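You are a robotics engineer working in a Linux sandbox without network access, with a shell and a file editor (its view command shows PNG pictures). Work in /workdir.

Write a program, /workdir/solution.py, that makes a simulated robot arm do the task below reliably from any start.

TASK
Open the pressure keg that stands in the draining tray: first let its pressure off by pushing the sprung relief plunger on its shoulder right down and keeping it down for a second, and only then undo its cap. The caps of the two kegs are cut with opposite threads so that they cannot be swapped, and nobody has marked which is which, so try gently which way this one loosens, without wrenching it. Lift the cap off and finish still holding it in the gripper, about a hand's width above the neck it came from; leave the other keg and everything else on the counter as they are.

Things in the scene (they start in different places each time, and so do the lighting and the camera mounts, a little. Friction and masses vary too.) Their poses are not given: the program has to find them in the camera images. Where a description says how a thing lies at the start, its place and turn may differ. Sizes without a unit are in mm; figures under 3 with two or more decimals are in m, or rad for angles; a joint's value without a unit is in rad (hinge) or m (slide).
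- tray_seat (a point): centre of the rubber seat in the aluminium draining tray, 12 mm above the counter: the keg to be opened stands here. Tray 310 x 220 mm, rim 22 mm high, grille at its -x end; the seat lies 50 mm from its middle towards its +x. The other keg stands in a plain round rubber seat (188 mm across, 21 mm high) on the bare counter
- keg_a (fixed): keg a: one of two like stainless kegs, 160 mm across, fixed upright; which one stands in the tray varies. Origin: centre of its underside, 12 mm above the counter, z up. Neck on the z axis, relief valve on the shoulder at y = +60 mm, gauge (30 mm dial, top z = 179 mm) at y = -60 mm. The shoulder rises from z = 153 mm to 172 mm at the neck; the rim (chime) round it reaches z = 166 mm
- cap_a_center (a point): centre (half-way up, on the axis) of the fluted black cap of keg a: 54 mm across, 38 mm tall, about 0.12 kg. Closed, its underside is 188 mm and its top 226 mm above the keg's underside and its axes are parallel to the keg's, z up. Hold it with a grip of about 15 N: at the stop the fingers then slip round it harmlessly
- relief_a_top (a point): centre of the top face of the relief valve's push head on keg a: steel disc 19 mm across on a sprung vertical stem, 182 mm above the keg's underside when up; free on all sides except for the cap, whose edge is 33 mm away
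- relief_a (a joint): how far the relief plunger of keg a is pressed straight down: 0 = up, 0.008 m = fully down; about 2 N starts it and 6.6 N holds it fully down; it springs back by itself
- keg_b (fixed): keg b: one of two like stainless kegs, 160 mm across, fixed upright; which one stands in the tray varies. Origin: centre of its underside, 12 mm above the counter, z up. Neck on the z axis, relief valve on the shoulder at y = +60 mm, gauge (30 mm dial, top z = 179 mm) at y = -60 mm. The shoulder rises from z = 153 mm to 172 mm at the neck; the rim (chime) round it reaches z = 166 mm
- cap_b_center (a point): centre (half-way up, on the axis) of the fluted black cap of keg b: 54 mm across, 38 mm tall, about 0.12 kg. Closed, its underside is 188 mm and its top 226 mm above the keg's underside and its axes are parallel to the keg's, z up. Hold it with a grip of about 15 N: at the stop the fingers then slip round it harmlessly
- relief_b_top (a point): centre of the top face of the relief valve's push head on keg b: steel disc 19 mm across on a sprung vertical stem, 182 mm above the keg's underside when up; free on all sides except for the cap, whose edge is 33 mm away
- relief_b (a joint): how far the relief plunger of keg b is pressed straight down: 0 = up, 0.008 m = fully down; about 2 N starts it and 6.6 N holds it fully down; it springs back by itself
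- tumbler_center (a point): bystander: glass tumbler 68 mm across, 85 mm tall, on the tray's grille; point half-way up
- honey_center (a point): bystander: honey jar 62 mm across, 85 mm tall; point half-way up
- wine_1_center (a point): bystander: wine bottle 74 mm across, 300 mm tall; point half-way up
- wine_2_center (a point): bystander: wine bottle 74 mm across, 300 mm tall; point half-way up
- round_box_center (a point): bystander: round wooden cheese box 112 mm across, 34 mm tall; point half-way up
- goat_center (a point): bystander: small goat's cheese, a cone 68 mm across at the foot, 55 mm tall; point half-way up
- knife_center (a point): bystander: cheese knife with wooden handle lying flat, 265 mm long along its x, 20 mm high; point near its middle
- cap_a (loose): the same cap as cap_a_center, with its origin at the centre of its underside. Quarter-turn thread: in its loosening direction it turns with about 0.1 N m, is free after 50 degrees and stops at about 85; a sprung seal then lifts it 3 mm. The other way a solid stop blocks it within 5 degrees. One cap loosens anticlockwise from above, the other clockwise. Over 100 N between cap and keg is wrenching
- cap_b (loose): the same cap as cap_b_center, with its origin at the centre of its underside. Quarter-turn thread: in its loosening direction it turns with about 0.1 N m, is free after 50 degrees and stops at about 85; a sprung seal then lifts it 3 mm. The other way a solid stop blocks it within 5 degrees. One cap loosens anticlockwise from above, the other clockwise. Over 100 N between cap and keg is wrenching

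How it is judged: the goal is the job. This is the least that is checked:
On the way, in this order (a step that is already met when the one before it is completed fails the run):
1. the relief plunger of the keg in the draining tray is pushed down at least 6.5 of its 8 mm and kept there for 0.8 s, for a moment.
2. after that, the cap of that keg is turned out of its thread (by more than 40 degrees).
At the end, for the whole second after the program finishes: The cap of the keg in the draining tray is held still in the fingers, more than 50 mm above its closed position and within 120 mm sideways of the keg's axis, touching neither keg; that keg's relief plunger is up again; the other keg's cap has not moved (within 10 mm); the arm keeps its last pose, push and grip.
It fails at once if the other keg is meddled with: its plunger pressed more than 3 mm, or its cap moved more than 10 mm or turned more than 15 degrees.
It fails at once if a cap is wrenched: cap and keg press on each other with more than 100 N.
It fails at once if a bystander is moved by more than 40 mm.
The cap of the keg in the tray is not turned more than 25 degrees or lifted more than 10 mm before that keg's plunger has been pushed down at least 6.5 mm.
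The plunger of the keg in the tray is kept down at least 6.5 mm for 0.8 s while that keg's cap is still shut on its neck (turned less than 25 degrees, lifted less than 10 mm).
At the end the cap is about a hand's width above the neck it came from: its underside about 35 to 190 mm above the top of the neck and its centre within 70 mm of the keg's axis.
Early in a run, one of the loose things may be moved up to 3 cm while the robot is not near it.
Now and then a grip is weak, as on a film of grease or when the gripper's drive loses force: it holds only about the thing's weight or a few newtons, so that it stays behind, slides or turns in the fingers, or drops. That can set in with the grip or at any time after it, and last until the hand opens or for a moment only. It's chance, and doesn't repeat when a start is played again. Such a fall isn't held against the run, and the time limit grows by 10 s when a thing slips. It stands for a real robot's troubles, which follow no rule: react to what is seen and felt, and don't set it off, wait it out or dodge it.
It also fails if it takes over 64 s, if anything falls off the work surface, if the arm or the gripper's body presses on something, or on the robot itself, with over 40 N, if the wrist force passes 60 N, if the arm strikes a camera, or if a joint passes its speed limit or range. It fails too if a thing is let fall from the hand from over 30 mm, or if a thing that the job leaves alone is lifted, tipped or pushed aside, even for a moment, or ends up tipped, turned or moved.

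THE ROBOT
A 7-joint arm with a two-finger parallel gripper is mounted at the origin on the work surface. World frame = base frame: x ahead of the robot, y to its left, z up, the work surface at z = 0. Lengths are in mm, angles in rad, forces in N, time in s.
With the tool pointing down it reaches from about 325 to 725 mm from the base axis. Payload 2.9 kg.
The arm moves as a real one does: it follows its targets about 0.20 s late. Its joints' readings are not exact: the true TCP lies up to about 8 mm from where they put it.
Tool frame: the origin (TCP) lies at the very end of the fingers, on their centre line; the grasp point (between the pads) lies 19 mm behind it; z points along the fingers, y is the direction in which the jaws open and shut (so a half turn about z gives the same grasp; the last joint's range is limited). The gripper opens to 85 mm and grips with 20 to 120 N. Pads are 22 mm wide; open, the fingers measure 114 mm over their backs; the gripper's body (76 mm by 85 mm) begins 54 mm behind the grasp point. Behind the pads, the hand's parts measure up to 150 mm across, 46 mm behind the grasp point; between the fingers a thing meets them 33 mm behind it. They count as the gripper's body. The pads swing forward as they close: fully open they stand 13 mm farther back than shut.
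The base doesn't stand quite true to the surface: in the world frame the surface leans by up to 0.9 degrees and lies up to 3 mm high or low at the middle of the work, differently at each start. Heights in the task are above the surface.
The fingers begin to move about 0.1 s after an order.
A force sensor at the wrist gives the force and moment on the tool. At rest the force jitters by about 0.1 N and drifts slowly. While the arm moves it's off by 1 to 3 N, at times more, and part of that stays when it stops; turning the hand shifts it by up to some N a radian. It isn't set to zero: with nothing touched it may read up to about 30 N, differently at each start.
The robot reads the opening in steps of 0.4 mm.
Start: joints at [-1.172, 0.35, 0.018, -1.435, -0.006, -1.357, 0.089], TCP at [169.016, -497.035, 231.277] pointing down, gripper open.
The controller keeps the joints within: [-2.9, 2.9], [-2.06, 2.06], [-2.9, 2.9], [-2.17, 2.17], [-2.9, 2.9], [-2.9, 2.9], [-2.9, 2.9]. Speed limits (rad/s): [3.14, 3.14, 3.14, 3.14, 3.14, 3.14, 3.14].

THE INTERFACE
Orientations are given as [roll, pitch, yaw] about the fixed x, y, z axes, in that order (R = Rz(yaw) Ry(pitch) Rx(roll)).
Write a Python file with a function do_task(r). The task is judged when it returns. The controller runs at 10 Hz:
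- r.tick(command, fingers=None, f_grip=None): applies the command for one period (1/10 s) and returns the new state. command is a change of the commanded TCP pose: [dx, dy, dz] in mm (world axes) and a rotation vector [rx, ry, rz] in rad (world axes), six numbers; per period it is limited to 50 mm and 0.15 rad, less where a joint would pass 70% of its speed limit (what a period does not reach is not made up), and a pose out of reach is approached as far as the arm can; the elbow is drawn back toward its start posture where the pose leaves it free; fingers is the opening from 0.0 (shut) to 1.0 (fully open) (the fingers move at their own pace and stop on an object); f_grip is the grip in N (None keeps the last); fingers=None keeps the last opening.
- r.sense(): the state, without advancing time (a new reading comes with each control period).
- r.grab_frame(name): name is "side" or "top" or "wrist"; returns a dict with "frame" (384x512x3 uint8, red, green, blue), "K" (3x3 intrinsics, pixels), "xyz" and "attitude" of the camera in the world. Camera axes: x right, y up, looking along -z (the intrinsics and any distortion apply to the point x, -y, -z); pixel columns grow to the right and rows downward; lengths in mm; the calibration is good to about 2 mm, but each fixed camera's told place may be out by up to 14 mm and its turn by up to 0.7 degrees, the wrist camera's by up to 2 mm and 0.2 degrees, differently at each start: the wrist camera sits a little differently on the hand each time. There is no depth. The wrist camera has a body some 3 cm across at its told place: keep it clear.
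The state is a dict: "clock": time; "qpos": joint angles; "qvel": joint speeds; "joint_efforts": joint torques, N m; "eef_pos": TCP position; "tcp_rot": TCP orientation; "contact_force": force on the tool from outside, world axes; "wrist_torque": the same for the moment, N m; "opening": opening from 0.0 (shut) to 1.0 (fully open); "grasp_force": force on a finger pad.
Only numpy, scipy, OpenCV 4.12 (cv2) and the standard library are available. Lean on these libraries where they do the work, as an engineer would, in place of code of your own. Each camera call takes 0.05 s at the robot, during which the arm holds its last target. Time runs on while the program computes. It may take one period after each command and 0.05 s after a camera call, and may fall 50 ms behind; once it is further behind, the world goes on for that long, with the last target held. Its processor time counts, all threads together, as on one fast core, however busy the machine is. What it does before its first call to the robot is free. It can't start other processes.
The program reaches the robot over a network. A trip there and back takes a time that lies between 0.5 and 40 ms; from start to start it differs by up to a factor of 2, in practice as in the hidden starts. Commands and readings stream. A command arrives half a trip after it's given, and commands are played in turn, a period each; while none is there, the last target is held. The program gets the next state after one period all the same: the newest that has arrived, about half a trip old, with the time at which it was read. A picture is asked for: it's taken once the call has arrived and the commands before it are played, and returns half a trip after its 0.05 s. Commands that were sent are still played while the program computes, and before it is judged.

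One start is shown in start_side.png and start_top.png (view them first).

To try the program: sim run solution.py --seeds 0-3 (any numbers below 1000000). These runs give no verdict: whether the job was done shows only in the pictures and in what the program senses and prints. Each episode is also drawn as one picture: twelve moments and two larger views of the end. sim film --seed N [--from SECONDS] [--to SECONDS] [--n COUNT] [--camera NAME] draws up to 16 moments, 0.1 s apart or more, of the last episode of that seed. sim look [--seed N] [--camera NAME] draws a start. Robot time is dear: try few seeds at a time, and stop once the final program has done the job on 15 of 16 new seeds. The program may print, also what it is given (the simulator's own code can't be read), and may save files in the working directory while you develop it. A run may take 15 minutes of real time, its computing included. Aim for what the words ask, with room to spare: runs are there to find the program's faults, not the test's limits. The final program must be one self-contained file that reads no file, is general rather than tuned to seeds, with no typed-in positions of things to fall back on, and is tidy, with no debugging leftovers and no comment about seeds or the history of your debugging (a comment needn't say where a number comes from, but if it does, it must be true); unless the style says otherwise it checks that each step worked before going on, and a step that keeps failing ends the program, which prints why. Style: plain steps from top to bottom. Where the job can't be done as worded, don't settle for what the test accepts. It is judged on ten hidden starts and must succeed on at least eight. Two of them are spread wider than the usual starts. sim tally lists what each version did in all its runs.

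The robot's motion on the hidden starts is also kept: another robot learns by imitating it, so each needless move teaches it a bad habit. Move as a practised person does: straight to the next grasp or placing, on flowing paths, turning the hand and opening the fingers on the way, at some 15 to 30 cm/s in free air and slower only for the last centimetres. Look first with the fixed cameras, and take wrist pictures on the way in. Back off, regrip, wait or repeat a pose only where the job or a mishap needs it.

View /workdir/start_side.png

View /workdir/start_top.png

```bash
cd /workdir; ls -la; sim --help; sim run --help; sim look --help; sim film --help; nproc; python3 -V; python3 -c "import matplotlib, PIL"
```

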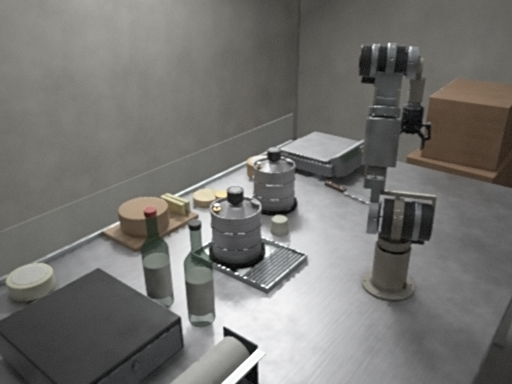

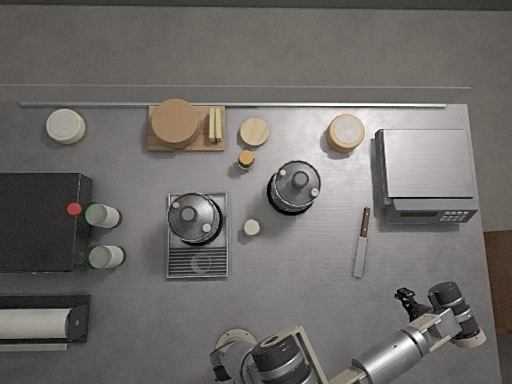

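```text
total 532
drwxr-xr-x  3 agent agent   4096 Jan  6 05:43 .
drwxr-xr-x 23 root  root    4096 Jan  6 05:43 ..
drwxr-xr-x  2 agent agent   4096 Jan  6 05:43 pics
-rw-r--r--  1 agent agent 248608 Jan  1  1970 start_side.png
-rw-r--r--  1 agent agent 279669 Jan  1  1970 start_top.png
usage: sim [-h] {run,look,film,tally} ...

positional arguments:
  {run,look,film,tally}

options:
  -h, --help            show this help message and exit
usage: sim run [-h] [--seeds SEEDS] [--film] program

positional arguments:
  program

options:
  -h, --help     show this help message and exit
  --seeds SEEDS
  --film
usage: sim look [-h] [--seed SEED] [--camera CAMERA]

options:
  -h, --help       show this help message and exit
  --seed SEED
  --camera CAMERA
usage: sim film [-h] [--seed SEED] [--from START] [--to STOP] [--n N]
                [--camera CAMERA]

options:
  -h, --help       show this help message and exit
  --seed SEED
  --from START
  --to STOP
  --n N
  --camera CAMERA
4
Python 3.13.15
Traceback (most recent call last):
  File "<string>", line 1, in <module>
    import matplotlib, PIL
ModuleNotFoundError: No module named 'matplotlib'
```

```bash
cd /workdir; for s in 0 1 2; do sim look --seed $s; done; sim look --seed 0 --camera wrist; ls -la pics; sim tally
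```

```text
picture: /workdir/pics/look_1.png
picture: /workdir/pics/look_2.png
picture: /workdir/pics/look_3.png
picture: /workdir/pics/look_4.png
total 948
drwxr-xr-x 2 agent agent   4096 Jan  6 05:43 .
drwxr-xr-x 3 agent agent   4096 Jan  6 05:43 ..
-rw-r--r-- 1 agent agent 240420 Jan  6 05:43 look_1.png
-rw-r--r-- 1 agent agent 237759 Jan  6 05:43 look_2.png
-rw-r--r-- 1 agent agent 242405 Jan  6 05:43 look_3.png
-rw-r--r-- 1 agent agent 230426 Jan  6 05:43 look_4.png
no runs yet
```

View /workdir/pics/look_1.png

View /workdir/pics/look_2.png

View /workdir/pics/look_4.png

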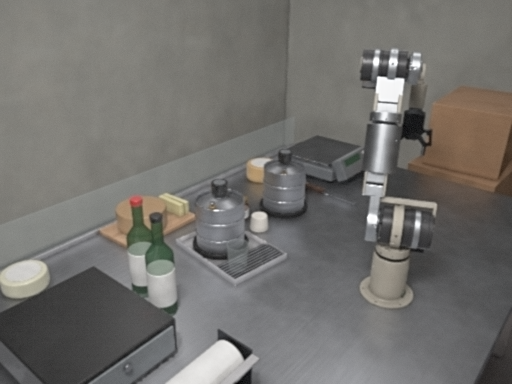

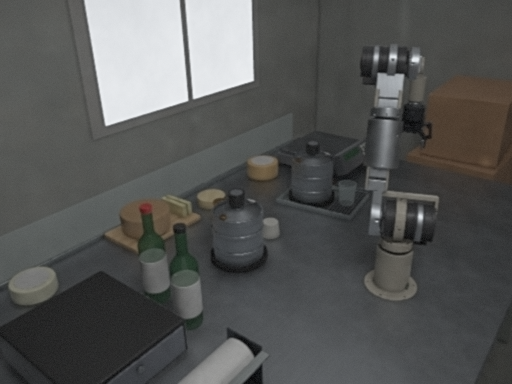

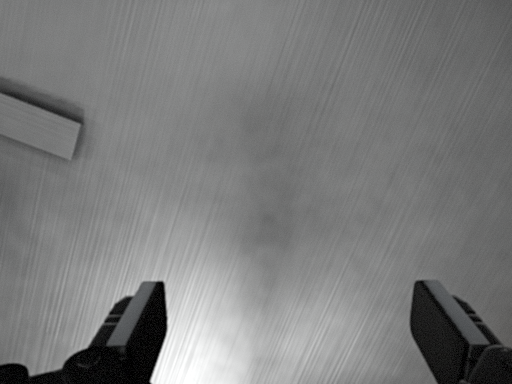

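```bash
cd /workdir; mkdir -p data; for s in $(seq 0 23); do for c in top side; do p=$(sim look --seed $s --camera $c | awk '{print $2}'); mv $p data/look_${c}_$s.png; done; done
python3 -c "
import cv2,numpy as np
ims=[cv2.imread(f'data/look_top_{s}.png') for s in range(12)]
print(ims[0].shape)
cv2.imwrite('m.png',np.vstack([np.hstack(ims[i*3:i*3+3]) for i in range(4)]))"
cat > probe.py <<'E'
import numpy as np, pickle
def do_task(r):
    s=r.sense(); print(s)
    d={}
    for n in ['top','side','wrist']:
        f=r.grab_frame(n); d[n]=f
        print(n,{k:v for k,v in f.items() if k!='frame'})
    pickle.dump((s,d),open('data/probe.pkl','wb'))
E
sim run probe.py --seeds 0
```

View /workdir/m.png

```text
(384, 512, 3)
seed 0: ran (1.52 s)
  peaks (forces smoothed over 0.04 s; joint_speed as a share of its limit): {'wrist_N': 0.01, 'joint_speed': 0.0}
  printed:
    {'clock': 0.0, 'qpos': array([-1.16941205,  0.34981713,  0.02232981, -1.44120361, -0.00616727,
           -1.35651835,  0.09060389]), 'qvel': array([-1.64405813e-03, -1.76105696e-03, -1.32699887e-03, -9.36997665e-05,
           -1.73981545e-05,  2.46036766e-03,  3.63203554e-04]), 'joint_efforts': array([-4.82083230e-01, -3.48600494e+01, -1.13824782e+00,  1.22442831e+01,
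           -2.07994532e+00,  7.60844704e-02,  2.16228806e-02]), 'eef_pos': array([ 171.5671397 , -493.97359281,  228.5774063 ]), 'tcp_rot': array([-3.14049537,  0.00598369, -1.23765816]), 'contact_force': array([  5.45095672,  10.6480424 , -17.84639802]), 'wrist_torque': array([ 0.35061432, -0.01378622,  0.09733483]), 'grasp_force': 0.0, 'opening': 0.9988875878220139}
    top {'K': array([[336.10280796,   0.        , 254.26180374],
           [  0.        , 336.10280796, 191.32330889],
           [  0.        ,   0.        ,   1.        ]]), 'xyz': array([ 368.79649551,  -67.26322016, 1283.64451765]), 'attitude': array([ 0.15300284,  0.00710533, -1.58380037])}
    side {'K': array([[467.44001552,   0.        , 256.21662183],
           [  0.        , 467.44001552, 187.54442465],
           [  0.        ,   0.        ,   1.        ]]), 'xyz': array([-396.70205106, 1104.64434488,  860.08855862]), 'attitude': array([ 1.11665469, -0.01328848, -2.45736712])}
    wrist {'K': array([[420.93691117,   0.        , 265.41086298],
           [  0.        , 420.93691117, 198.485969  ],
           [  0.        ,   0.        ,   1.        ]]), 'xyz': array([ 204.52299978, -566.9504517 ,  370.89142809]), 'attitude': array([-3.17326666e-01,  1.19359830e-03, -2.80814432e+00])}
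1 run
```

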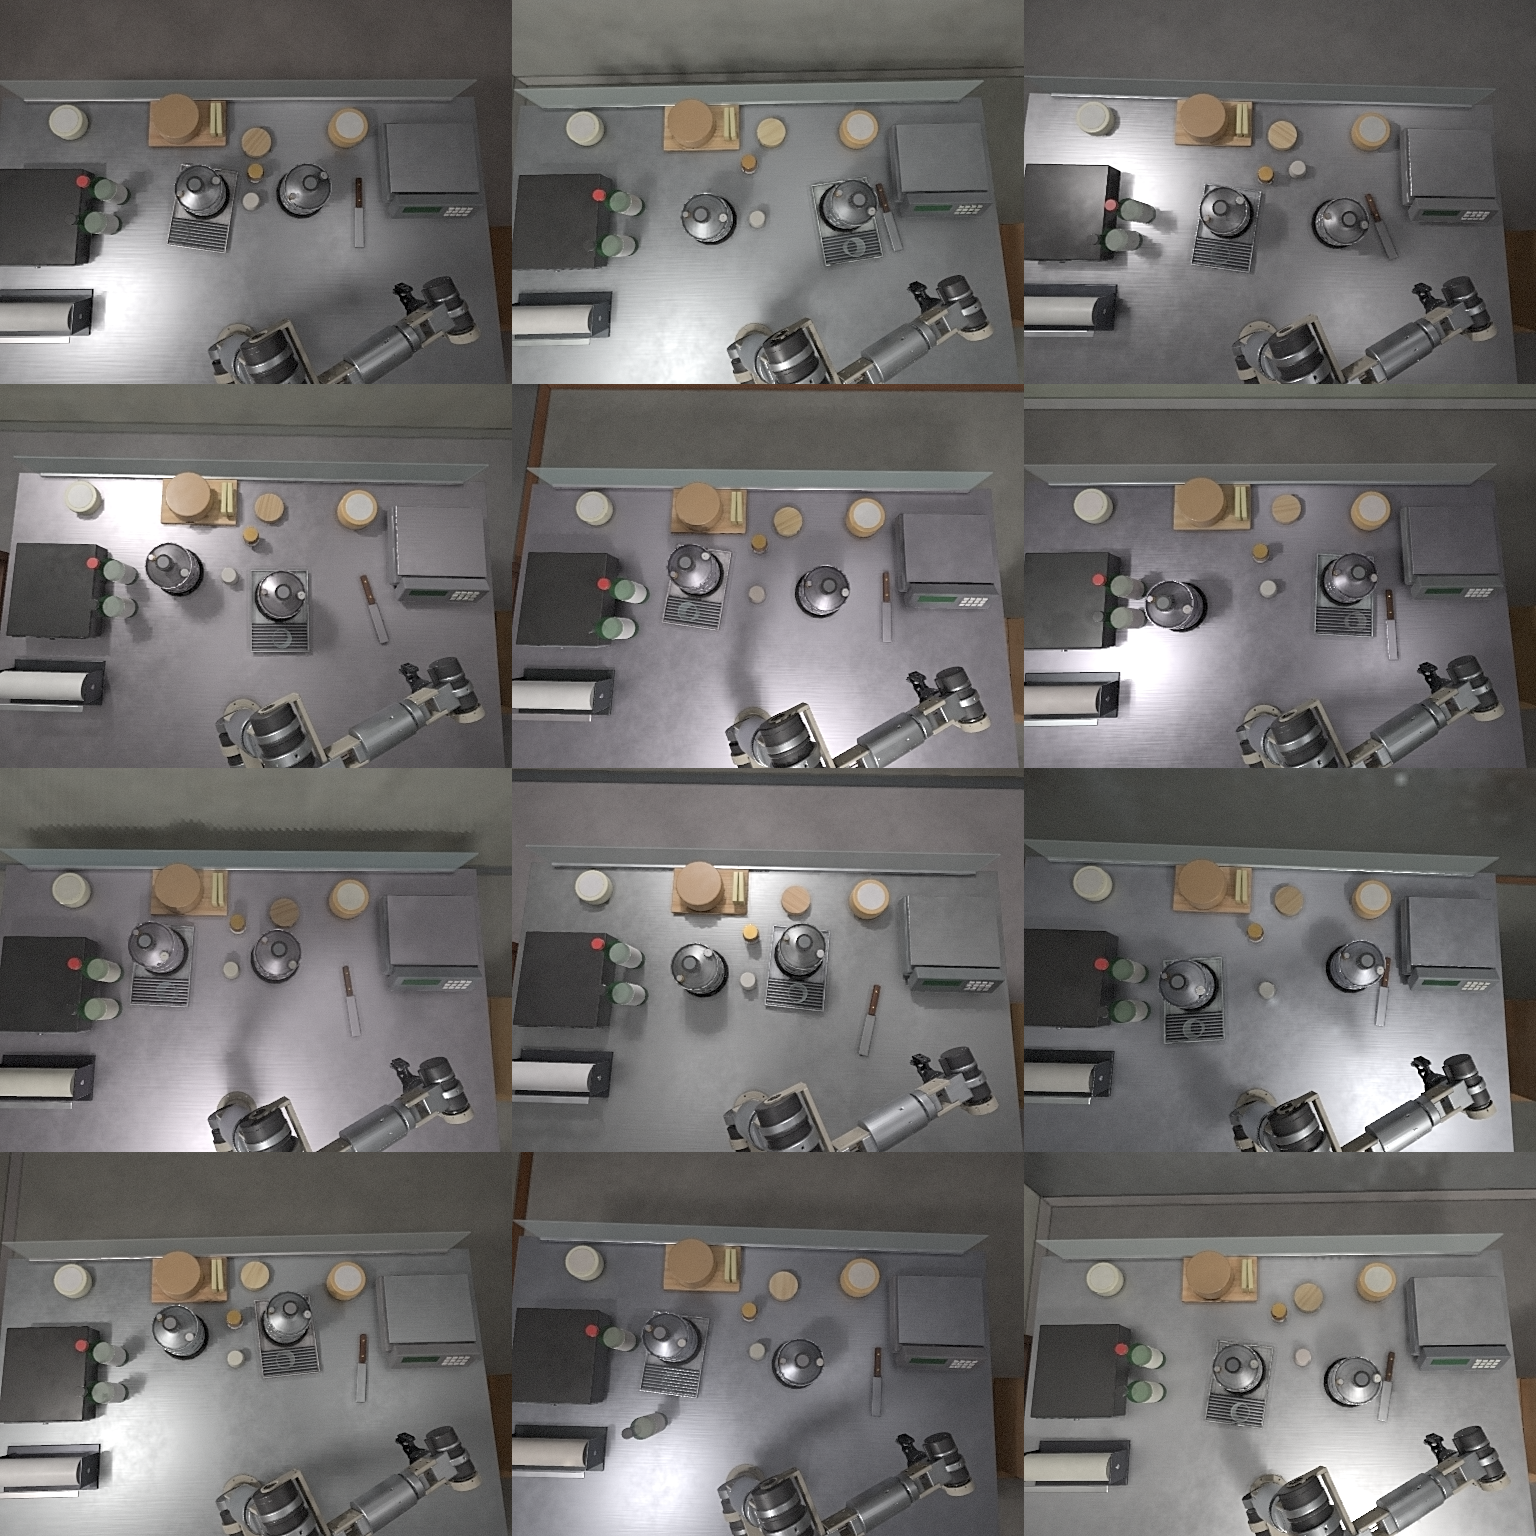

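```bash
cd /workdir; python3 -c "
import cv2,numpy as np
ims=[cv2.resize(cv2.imread(f'data/look_top_{s}.png')[140:290,120:390],None,fx=3,fy=3,interpolation=cv2.INTER_CUBIC) for s in range(12,20)]
cv2.imwrite('m.png',np.vstack([np.hstack(ims[i*2:i*2+2]) for i in range(4)]))
ims=[cv2.resize(cv2.imread(f'data/look_side_{s}.png')[120:310,110:380],None,fx=3,fy=3,interpolation=cv2.INTER_CUBIC) for s in range(12,18)]
cv2.imwrite('m2.png',np.vstack([np.hstack(ims[i*2:i*2+2]) for i in range(3)]))"
```

View /workdir/m.png

View /workdir/m2.png

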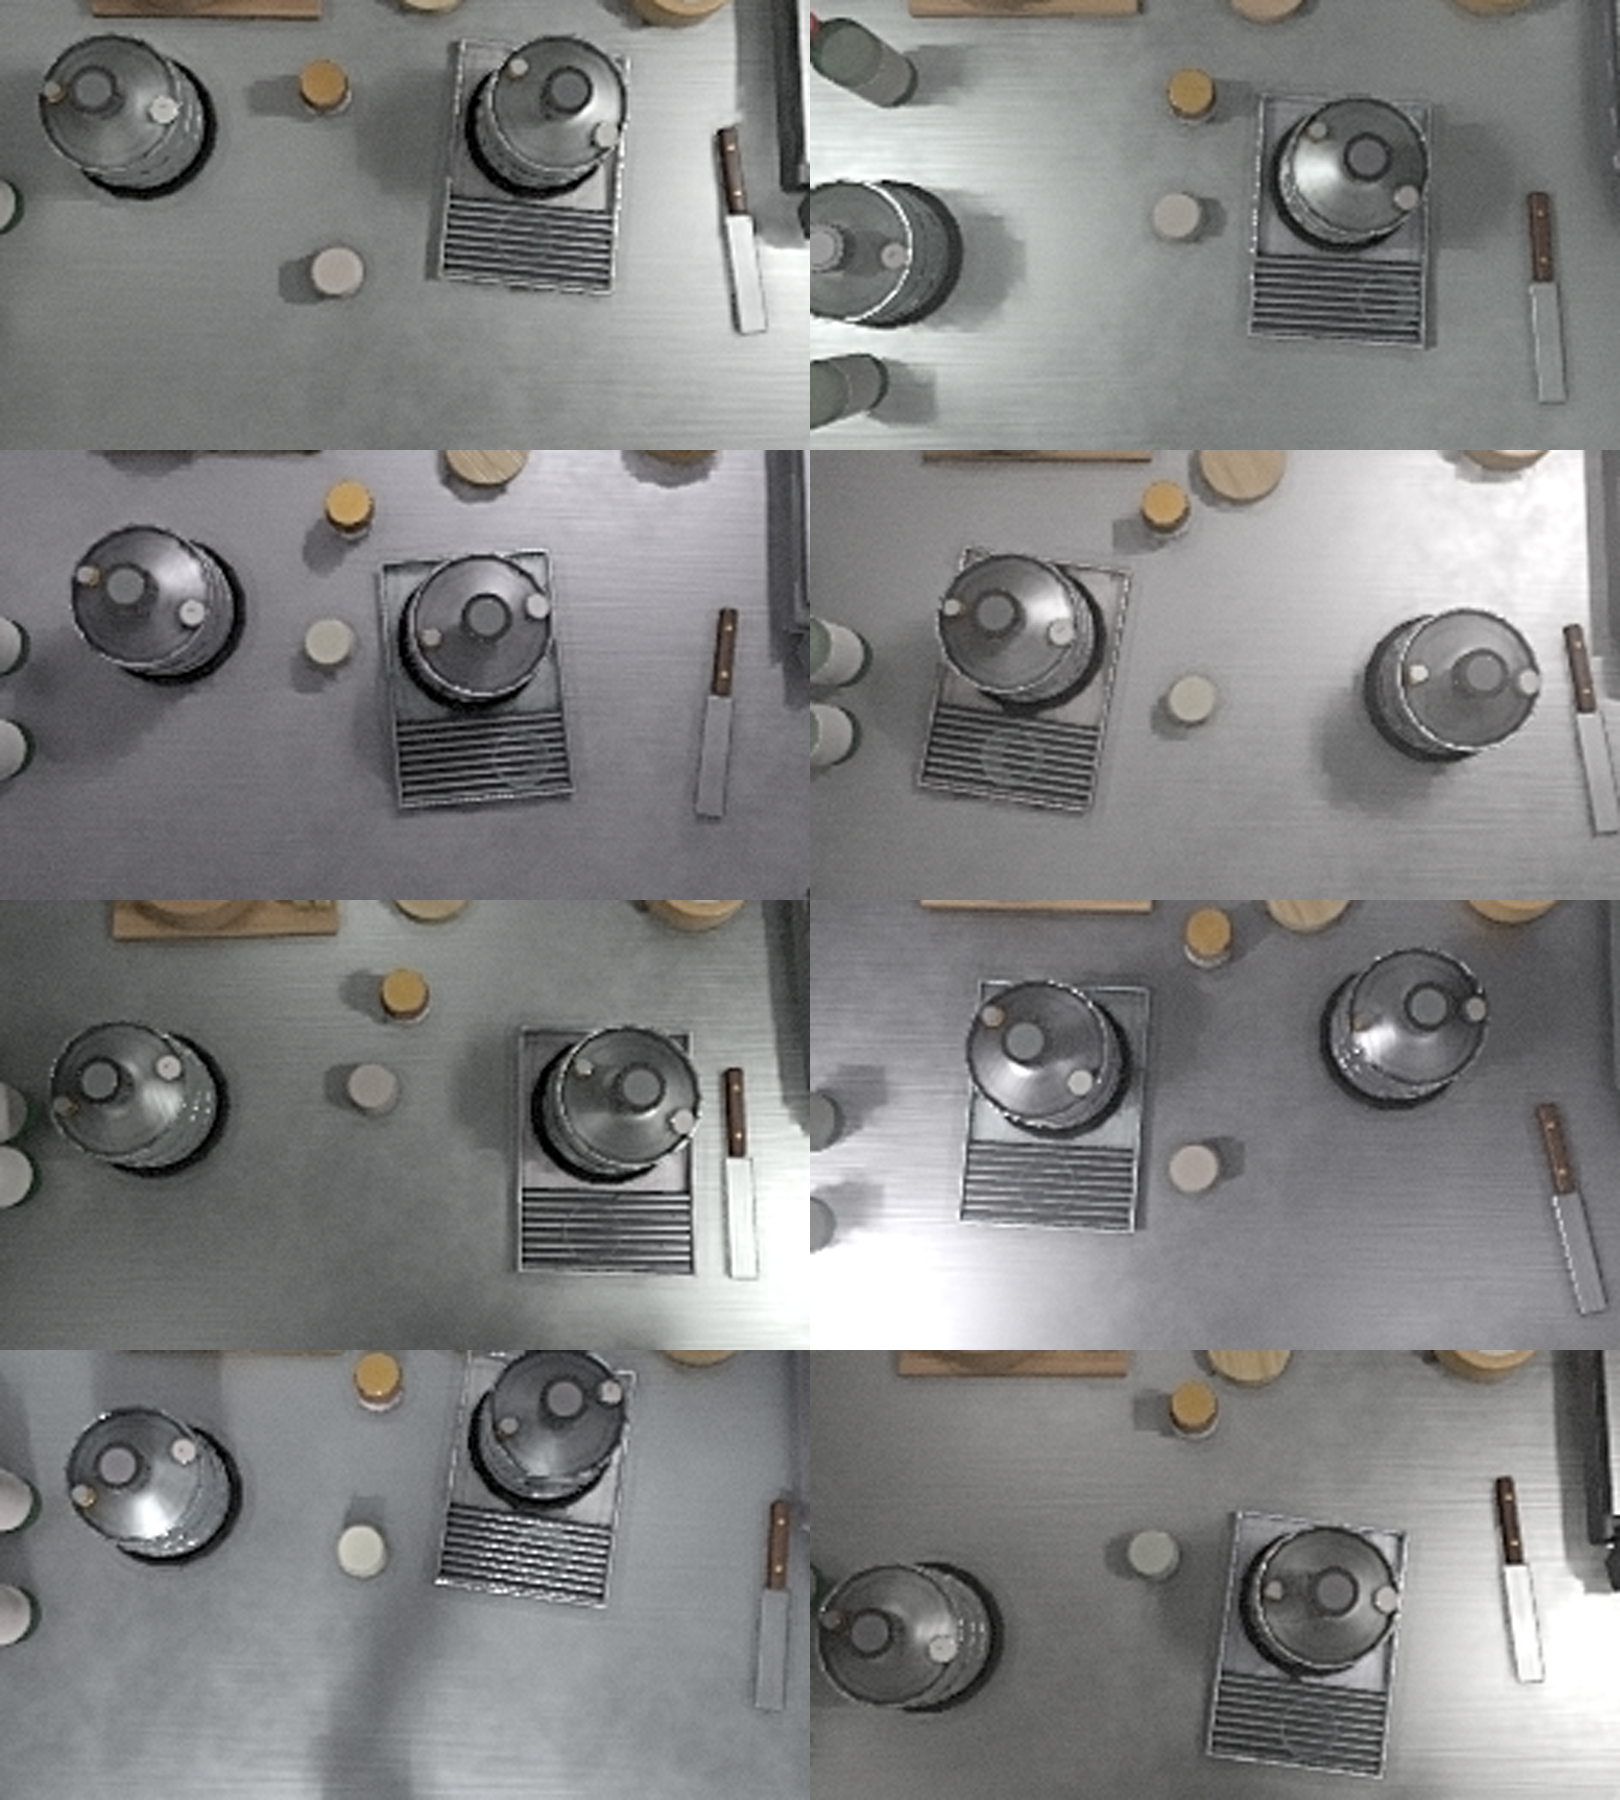

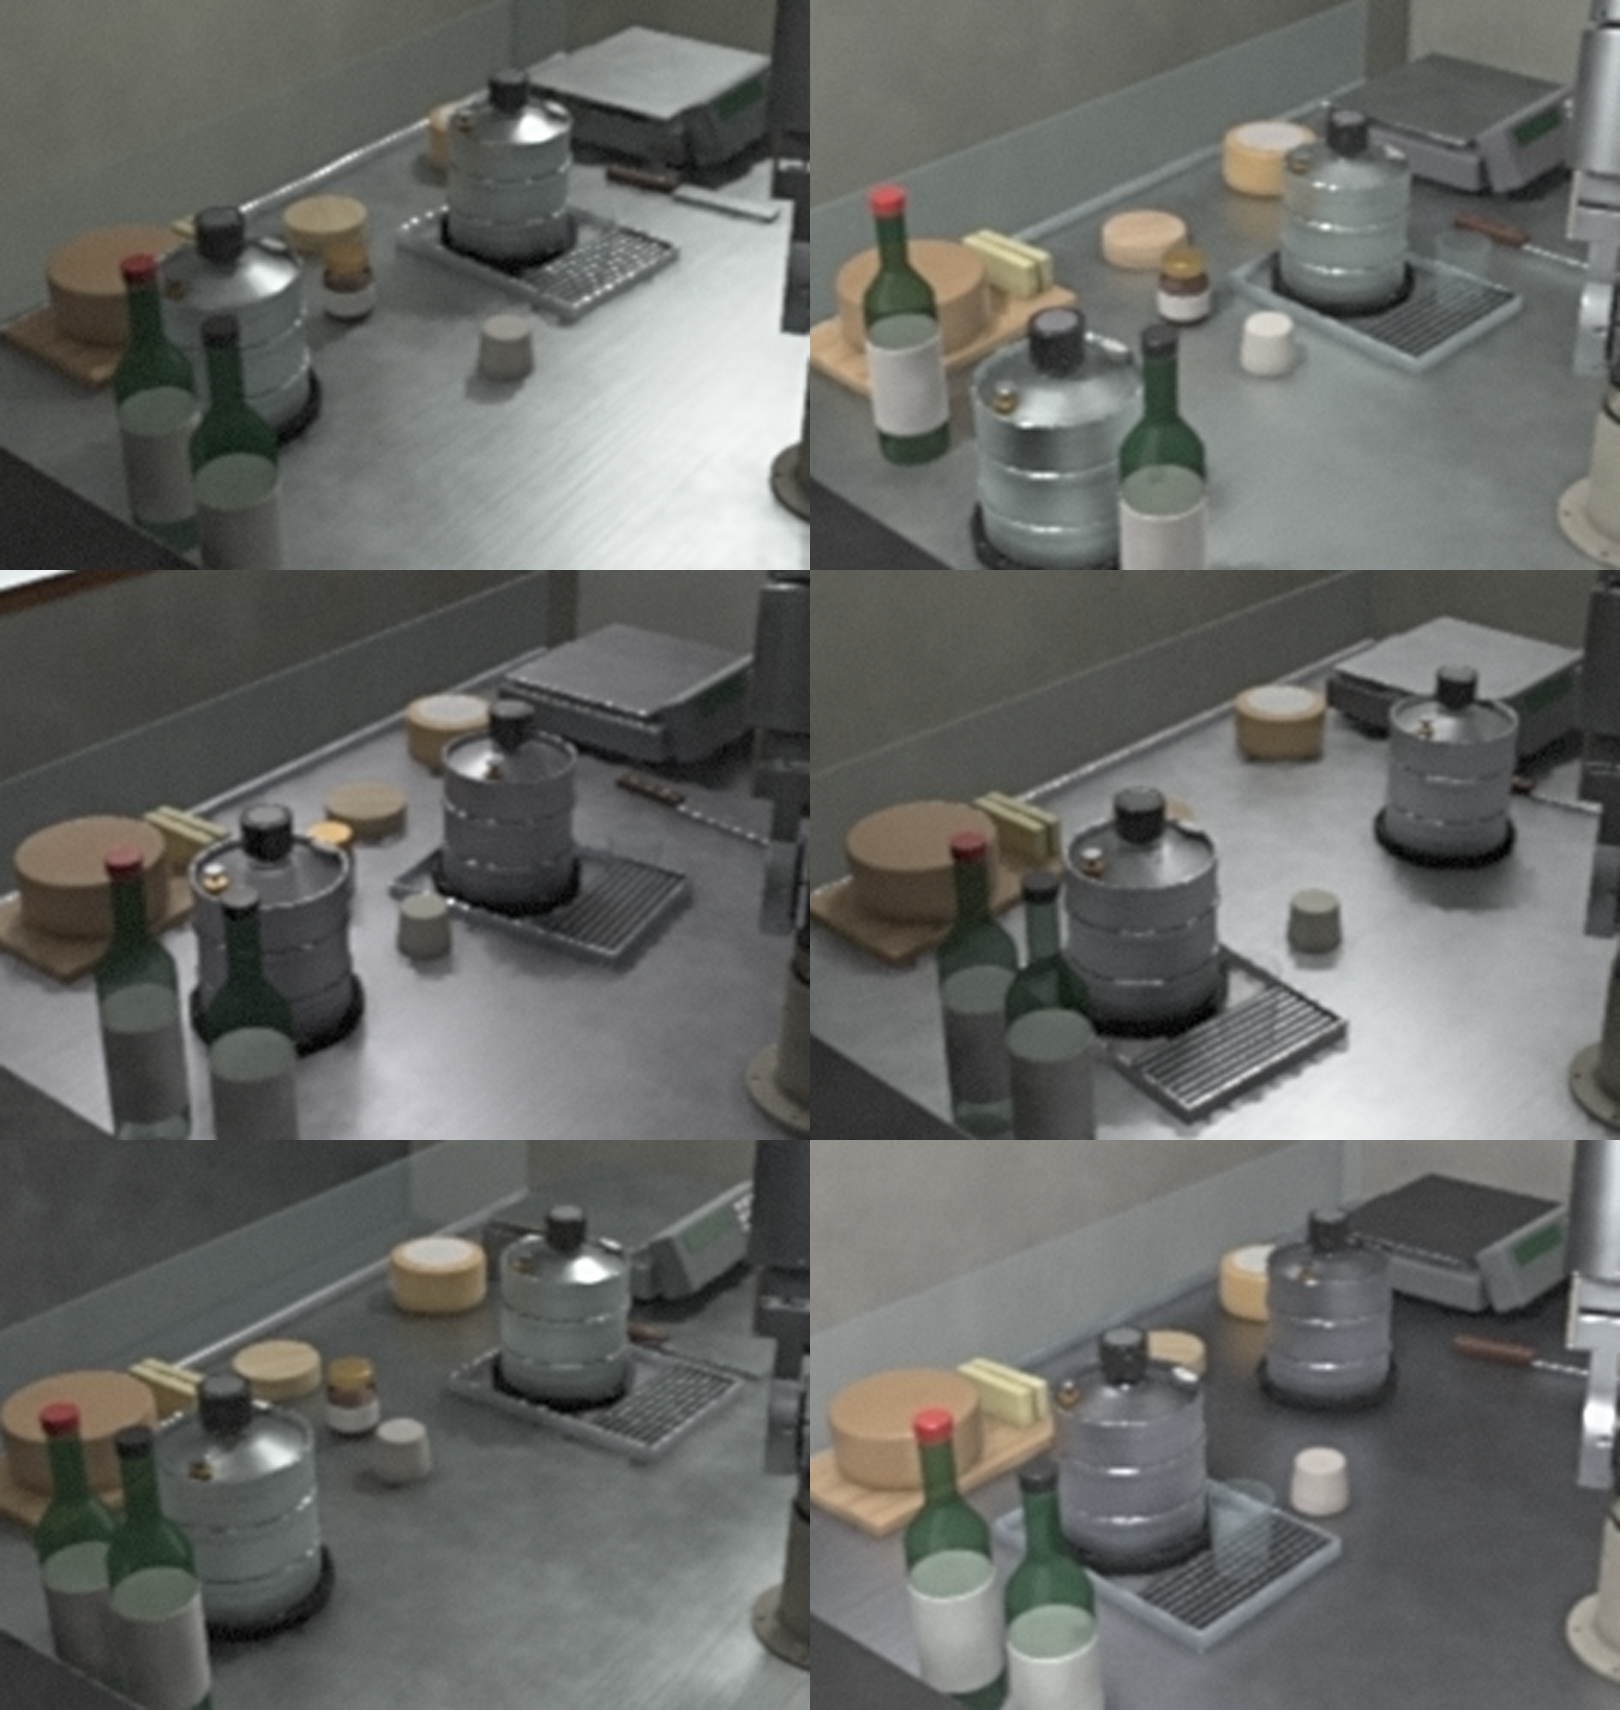

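```bash
cd /workdir; for s in $(seq 24 63); do p=$(sim look --seed $s --camera top | awk '{print $2}'); mv $p data/look_top_$s.png; done
cat > vis.py <<'E'
import cv2, numpy as np
from scipy.spatial.transform import Rotation

Z_RIM, R_RIM = 178.0, 79.0
Z_CAP_TOP, R_CAP = 238.0, 27.0
Z_SEAT, R_SEAT = 21.0, 94.0
Z_GRILLE = 20.0
Z_PLUNGER, R_PLUNGER = 194.0, 9.5
Z_GAUGE, R_GAUGE = 191.0, 15.0
FITTING_OFFSET = 60.0

class View:
    def __init__(self, shot):
        self.rgb = shot["frame"]
        self.grey = np.log(cv2.cvtColor(self.rgb, cv2.COLOR_RGB2GRAY).astype(np.float32) + 15)
        self.origin = np.asarray(shot["xyz"], float)
        axes = Rotation.from_euler("xyz", shot["attitude"]).as_matrix() * [1, -1, -1]
        self.to_pixel = np.asarray(shot["K"]) @ axes.T

    def project(self, points):
        h = (np.asarray(points) - self.origin) @ self.to_pixel.T
        return h[..., :2] / h[..., 2:]

    def sample(self, points):
        uv = self.project(points).astype(np.float32).reshape(-1, points.shape[-2], 2)
        return cv2.remap(self.grey, uv, None, cv2.INTER_LINEAR, borderMode=cv2.BORDER_REPLICATE).reshape(points.shape[:-1])

    def plan(self, corner, size, step, z, image=None):
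        grid = np.column_stack([[step, 0, 0], [0, step, 0], np.append(corner, z) - self.origin])
        return cv2.warpPerspective(self.grey if image is None else image, self.to_pixel @ grid, size,
                                   flags=cv2.INTER_LINEAR | cv2.WARP_INVERSE_MAP, borderMode=cv2.BORDER_REPLICATE)

def circle_score(plan, radius, soft=0.04):
    gx = cv2.Sobel(plan, cv2.CV_32F, 1, 0, scale=1/8); gy = cv2.Sobel(plan, cv2.CV_32F, 0, 1, scale=1/8)
    weight = 1/(gx*gx+gy*gy+soft**2)
    n = int(radius+3)
    y, x = np.mgrid[-n:n+1, -n:n+1].astype(np.float32)
    ring = np.exp(-0.5*(np.hypot(x,y)-radius)**2); ring/=ring.sum()
    a = 2*np.arctan2(y,x)
    return (cv2.filter2D((gx*gx-gy*gy)*weight,-1,ring*np.cos(a),borderType=cv2.BORDER_CONSTANT)+cv2.filter2D(2*gx*gy*weight,-1,ring*np.sin(a),borderType=cv2.BORDER_CONSTANT))

def find_kegs(view):
    corner, size, step = np.array([100.,-700.]), (260,470), 3.0
    score = sum(w*circle_score(view.plan(corner,size,step,z), rad/step) for z,rad,w in ((Z_RIM,R_RIM,1),(Z_CAP_TOP,R_CAP-3,.6),(Z_SEAT,R_SEAT,.6)))
    out=[]
    for _ in range(3):
        _,best,_,at = cv2.minMaxLoc(score)
        out.append((corner+step*np.array(at),best))
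        cv2.circle(score,at,int(150/step),0,-1)
    return out

def grille_score(view, keg):
    along, across = np.meshgrid(np.arange(-190,-115,2.0), np.arange(-90,91,9.0))
    turns = np.radians(np.arange(0,360,1.5))[:,None,None]
    pts = np.stack([keg[0]+along*np.cos(turns)-across*np.sin(turns), keg[1]+along*np.sin(turns)+across*np.cos(turns), np.full((len(turns),)+along.shape,Z_GRILLE)],-1)
    prof = np.diff(view.sample(pts),axis=2).mean(1)
    s = np.median(np.abs(prof),axis=1)
    return s.max(), np.degrees(turns.ravel()[s.argmax()])
E
cat > t_top.py <<'E'
import pickle,time,cv2,numpy as np
from vis import *
s,d=pickle.load(open('data/probe.pkl','rb'))
for i in range(64):
    f=dict(d['top']); f['frame']=cv2.imread(f'data/look_top_{i}.png')[...,::-1].copy()
    t=time.time(); v=View(f); ks=find_kegs(v); g=[grille_score(v,k) for k,_ in ks[:2]]
    print(i,[(k.round().tolist(),round(sc,2)) for k,sc in ks],np.round(g,3).tolist(),round(time.time()-t,3))
E
python3 t_top.py
```

```text
0 [([556.0, -238.0], 1.36), ([553.0, 125.0], 1.32), ([502.0, -52.0], 0.56)] [[0.014, 267.0], [0.226, 351.0]] 0.078
1 [([460.0, 143.0], 1.26), ([499.0, -346.0], 1.15), ([445.0, -31.0], 0.49)] [[0.006, 358.5], [0.146, 9.0]] 0.065
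2 [([481.0, 122.0], 1.29), ([439.0, -277.0], 1.22), ([607.0, -124.0], 0.46)] [[0.229, 351.0], [0.03, 109.5]] 0.062
3 [([580.0, 227.0], 1.41), ([478.0, -151.0], 1.38), ([754.0, -424.0], 0.48)] [[0.021, 288.0], [0.169, 0.0]] 0.063
4 [([493.0, -256.0], 1.32), ([574.0, 194.0], 1.11), ([745.0, -388.0], 0.45)] [[0.004, 255.0], [0.224, 351.0]] 0.061
5 [([448.0, 299.0], 1.31), ([538.0, -310.0], 1.19), ([799.0, 569.0], 0.52)] [[0.022, 253.5], [0.198, 355.5]] 0.062
6 [([562.0, -139.0], 1.29), ([598.0, 287.0], 1.18), ([805.0, 554.0], 0.47)] [[0.006, 172.5], [0.253, 357.0]] 0.069
7 [([583.0, -181.0], 1.32), ([520.0, 179.0], 1.29), ([754.0, -400.0], 0.47)] [[0.26, 352.5], [0.008, 58.5]] 0.066
8 [([523.0, -334.0], 1.24), ([466.0, 257.0], 1.22), ([754.0, -367.0], 0.51)] [[0.038, 91.5], [0.286, 3.0]] 0.064
9 [([598.0, 206.0], 1.2), ([640.0, -175.0], 1.18), ([763.0, -364.0], 0.5)] [[0.013, 195.0], [0.241, 6.0]] 0.06
10 [([475.0, -169.0], 1.26), ([571.0, 278.0], 0.98), ([775.0, -370.0], 0.48)] [[0.008, 249.0], [0.182, 351.0]] 0.062
11 [([415.0, -316.0], 1.25), ([463.0, 80.0], 1.23), ([760.0, -385.0], 0.41)] [[0.026, 93.0], [0.224, 351.0]] 0.064
12 [([595.0, -232.0], 1.29), ([607.0, 269.0], 1.17), ([409.0, 8.0], 0.48)] [[0.213, 354.0], [0.022, 169.5]] 0.069
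13 [([526.0, -220.0], 1.21), ([442.0, 350.0], 1.21), ([469.0, -22.0], 0.42)] [[0.197, 355.5], [0.033, 286.5]] 0.062
14 [([517.0, -145.0], 1.27), ([559.0, 233.0], 1.23), ([493.0, 17.0], 0.49)] [[0.283, 4.5], [0.013, 259.5]] 0.063
15 [([457.0, -337.0], 1.27), ([523.0, 167.0], 1.14), ([769.0, -391.0], 0.47)] [[0.03, 87.0], [0.188, 351.0]] 0.068
16 [([490.0, -307.0], 1.29), ([505.0, 254.0], 1.13), ([757.0, -385.0], 0.54)] [[0.198, 358.5], [0.03, 277.5]] 0.061
17 [([580.0, -286.0], 1.23), ([550.0, 134.0], 1.12), ([769.0, -400.0], 0.49)] [[0.006, 174.0], [0.103, 357.0]] 0.071
18 [([580.0, 239.0], 1.19), ([643.0, -232.0], 1.17), ([484.0, -16.0], 0.47)] [[0.014, 256.5], [0.282, 351.0]] 0.081
19 [([439.0, -184.0], 1.38), ([403.0, 296.0], 1.2), ([754.0, -361.0], 0.51)] [[0.162, 352.5], [0.019, 237.0]] 0.081
20 [([613.0, 254.0], 1.23), ([532.0, -295.0], 1.12), ([772.0, -358.0], 0.51)] [[0.019, 177.0], [0.149, 0.0]] 0.064
21 [([562.0, -124.0], 1.32), ([568.0, 188.0], 1.3), ([796.0, 221.0], 0.64)] [[0.017, 193.5], [0.158, 352.5]] 0.061
22 [([505.0, 110.0], 1.41), ([556.0, -268.0], 1.27), ([808.0, 188.0], 0.64)] [[0.012, 111.0], [0.227, 3.0]] 0.061
23 [([451.0, -148.0], 1.5), ([520.0, 272.0], 1.08), ([748.0, -403.0], 0.47)] [[0.008, 280.5], [0.197, 351.0]] 0.061
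24 [([580.0, 146.0], 1.39), ([643.0, -229.0], 1.17), ([589.0, -37.0], 0.48)] [[0.021, 192.0], [0.198, 358.5]] 0.06
25 [([460.0, -358.0], 1.13), ([493.0, 200.0], 1.05), ([511.0, 2.0], 0.45)] [[0.021, 76.5], [0.148, 358.5]] 0.065
26 [([499.0, -178.0], 1.21), ([550.0, 239.0], 1.19), ([463.0, 5.0], 0.47)] [[0.006, 264.0], [0.217, 1.5]] 0.067
27 [([586.0, 239.0], 1.28), ([556.0, -235.0], 1.23), ([832.0, 176.0], 0.46)] [[0.015, 178.5], [0.272, 354.0]] 0.061
28 [([577.0, -343.0], 1.39), ([466.0, 164.0], 1.22), ([793.0, 176.0], 0.53)] [[0.029, 76.5], [0.254, 351.0]] 0.061
29 [([541.0, 113.0], 1.36), ([502.0, -394.0], 1.35), ([802.0, 185.0], 0.51)] [[0.203, 357.0], [0.024, 91.5]] 0.06
30 [([550.0, -196.0], 1.35), ([541.0, 272.0], 1.14), ([787.0, 203.0], 0.58)] [[0.006, 217.5], [0.203, 3.0]] 0.06
31 [([583.0, 278.0], 1.2), ([598.0, -175.0], 1.17), ([796.0, 569.0], 0.45)] [[0.018, 184.5], [0.309, 358.5]] 0.06
32 [([436.0, 155.0], 1.44), ([661.0, -217.0], 1.28), ([793.0, -373.0], 0.47)] [[0.009, 79.5], [0.209, 357.0]] 0.062
33 [([496.0, 110.0], 1.31), ([544.0, -346.0], 1.28), ([424.0, -58.0], 0.56)] [[0.008, 109.5], [0.11, 354.0]] 0.064
34 [([523.0, -262.0], 1.22), ([439.0, 293.0], 1.07), ([784.0, 560.0], 0.46)] [[0.005, 0.0], [0.14, 1.5]] 0.062
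35 [([547.0, -217.0], 1.26), ([586.0, 170.0], 1.18), ([790.0, 551.0], 0.47)] [[0.2, 7.5], [0.02, 181.5]] 0.063
36 [([631.0, -178.0], 1.3), ([493.0, 107.0], 1.19), ([442.0, -112.0], 0.49)] [[0.015, 229.5], [0.174, 357.0]] 0.067
37 [([517.0, 227.0], 1.28), ([574.0, -325.0], 1.25), ([793.0, 182.0], 0.55)] [[0.012, 262.5], [0.205, 3.0]] 0.063
38 [([556.0, -271.0], 1.36), ([544.0, 239.0], 1.15), ([835.0, 527.0], 0.42)] [[0.005, 358.5], [0.132, 0.0]] 0.067
39 [([424.0, 143.0], 1.32), ([478.0, -283.0], 1.28), ([796.0, 554.0], 0.47)] [[0.008, 127.5], [0.245, 357.0]] 0.078
40 [([583.0, -193.0], 1.24), ([538.0, 239.0], 1.15), ([775.0, 539.0], 0.52)] [[0.166, 352.5], [0.015, 255.0]] 0.069
41 [([439.0, -220.0], 1.36), ([502.0, 284.0], 1.19), ([790.0, 578.0], 0.49)] [[0.007, 177.0], [0.246, 4.5]] 0.065
42 [([514.0, -220.0], 1.15), ([625.0, 182.0], 1.13), ([463.0, -25.0], 0.56)] [[0.005, 177.0], [0.136, 1.5]] 0.067
43 [([469.0, 158.0], 1.36), ([538.0, -175.0], 1.33), ([430.0, -43.0], 0.7)] [[0.16, 4.5], [0.01, 282.0]] 0.063
44 [([493.0, 179.0], 1.38), ([451.0, -220.0], 1.37), ([793.0, 203.0], 0.58)] [[0.318, 9.0], [0.007, 247.5]] 0.071
45 [([493.0, -127.0], 1.35), ([610.0, 164.0], 1.31), ([769.0, -394.0], 0.48)] [[0.016, 204.0], [0.306, 4.5]] 0.066
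46 [([580.0, 77.0], 1.17), ([535.0, -373.0], 1.13), ([502.0, -112.0], 0.55)] [[0.27, 3.0], [0.028, 76.5]] 0.066
47 [([592.0, 200.0], 1.37), ([670.0, -277.0], 1.25), ([817.0, 200.0], 0.59)] [[0.314, 354.0], [0.014, 132.0]] 0.062
48 [([514.0, 269.0], 1.34), ([571.0, -196.0], 1.31), ([826.0, 176.0], 0.43)] [[0.183, 1.5], [0.011, 189.0]] 0.076
49 [([508.0, -313.0], 1.27), ([580.0, 110.0], 1.24), ([799.0, 185.0], 0.55)] [[0.023, 85.5], [0.215, 3.0]] 0.081
50 [([592.0, -103.0], 1.33), ([520.0, 284.0], 1.23), ([775.0, -379.0], 0.47)] [[0.011, 243.0], [0.2, 7.5]] 0.068
51 [([511.0, 269.0], 1.17), ([535.0, -193.0], 1.13), ([802.0, 551.0], 0.52)] [[0.025, 261.0], [0.183, 354.0]] 0.064
52 [([571.0, -202.0], 1.3), ([412.0, 248.0], 1.29), ([796.0, 569.0], 0.51)] [[0.256, 351.0], [0.016, 288.0]] 0.07
53 [([487.0, 179.0], 1.3), ([544.0, -274.0], 1.29), ([787.0, 608.0], 0.5)] [[0.01, 129.0], [0.183, 9.0]] 0.067
54 [([568.0, 122.0], 1.23), ([604.0, -334.0], 1.07), ([787.0, 581.0], 0.46)] [[0.006, 43.5], [0.17, 1.5]] 0.075
55 [([556.0, 215.0], 1.2), ([505.0, -310.0], 1.08), ([775.0, -376.0], 0.48)] [[0.007, 358.5], [0.171, 354.0]] 0.078
56 [([556.0, -256.0], 1.22), ([577.0, 254.0], 1.19), ([793.0, 554.0], 0.46)] [[0.007, 103.5], [0.271, 4.5]] 0.078
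57 [([496.0, -367.0], 1.27), ([565.0, 113.0], 1.23), ([796.0, 533.0], 0.54)] [[0.03, 69.0], [0.256, 357.0]] 0.082
58 [([601.0, 161.0], 1.17), ([475.0, -364.0], 1.17), ([541.0, 467.0], 0.41)] [[0.013, 208.5], [0.194, 352.5]] 0.084
59 [([538.0, -193.0], 1.2), ([532.0, 338.0], 1.14), ([817.0, 209.0], 0.52)] [[0.189, 357.0], [0.014, 273.0]] 0.073
60 [([505.0, -232.0], 1.28), ([439.0, 158.0], 1.16), ([466.0, -40.0], 0.55)] [[0.116, 7.5], [0.008, 115.5]] 0.068
61 [([445.0, 245.0], 1.33), ([490.0, -184.0], 1.29), ([802.0, 197.0], 0.5)] [[0.024, 264.0], [0.27, 3.0]] 0.071
62 [([571.0, -190.0], 1.21), ([568.0, 323.0], 1.12), ([802.0, 560.0], 0.45)] [[0.357, 357.0], [0.018, 294.0]] 0.07
63 [([544.0, 170.0], 1.37), ([505.0, -244.0], 1.22), ([499.0, -28.0], 0.52)] [[0.011, 178.5], [0.169, 0.0]] 0.065
```

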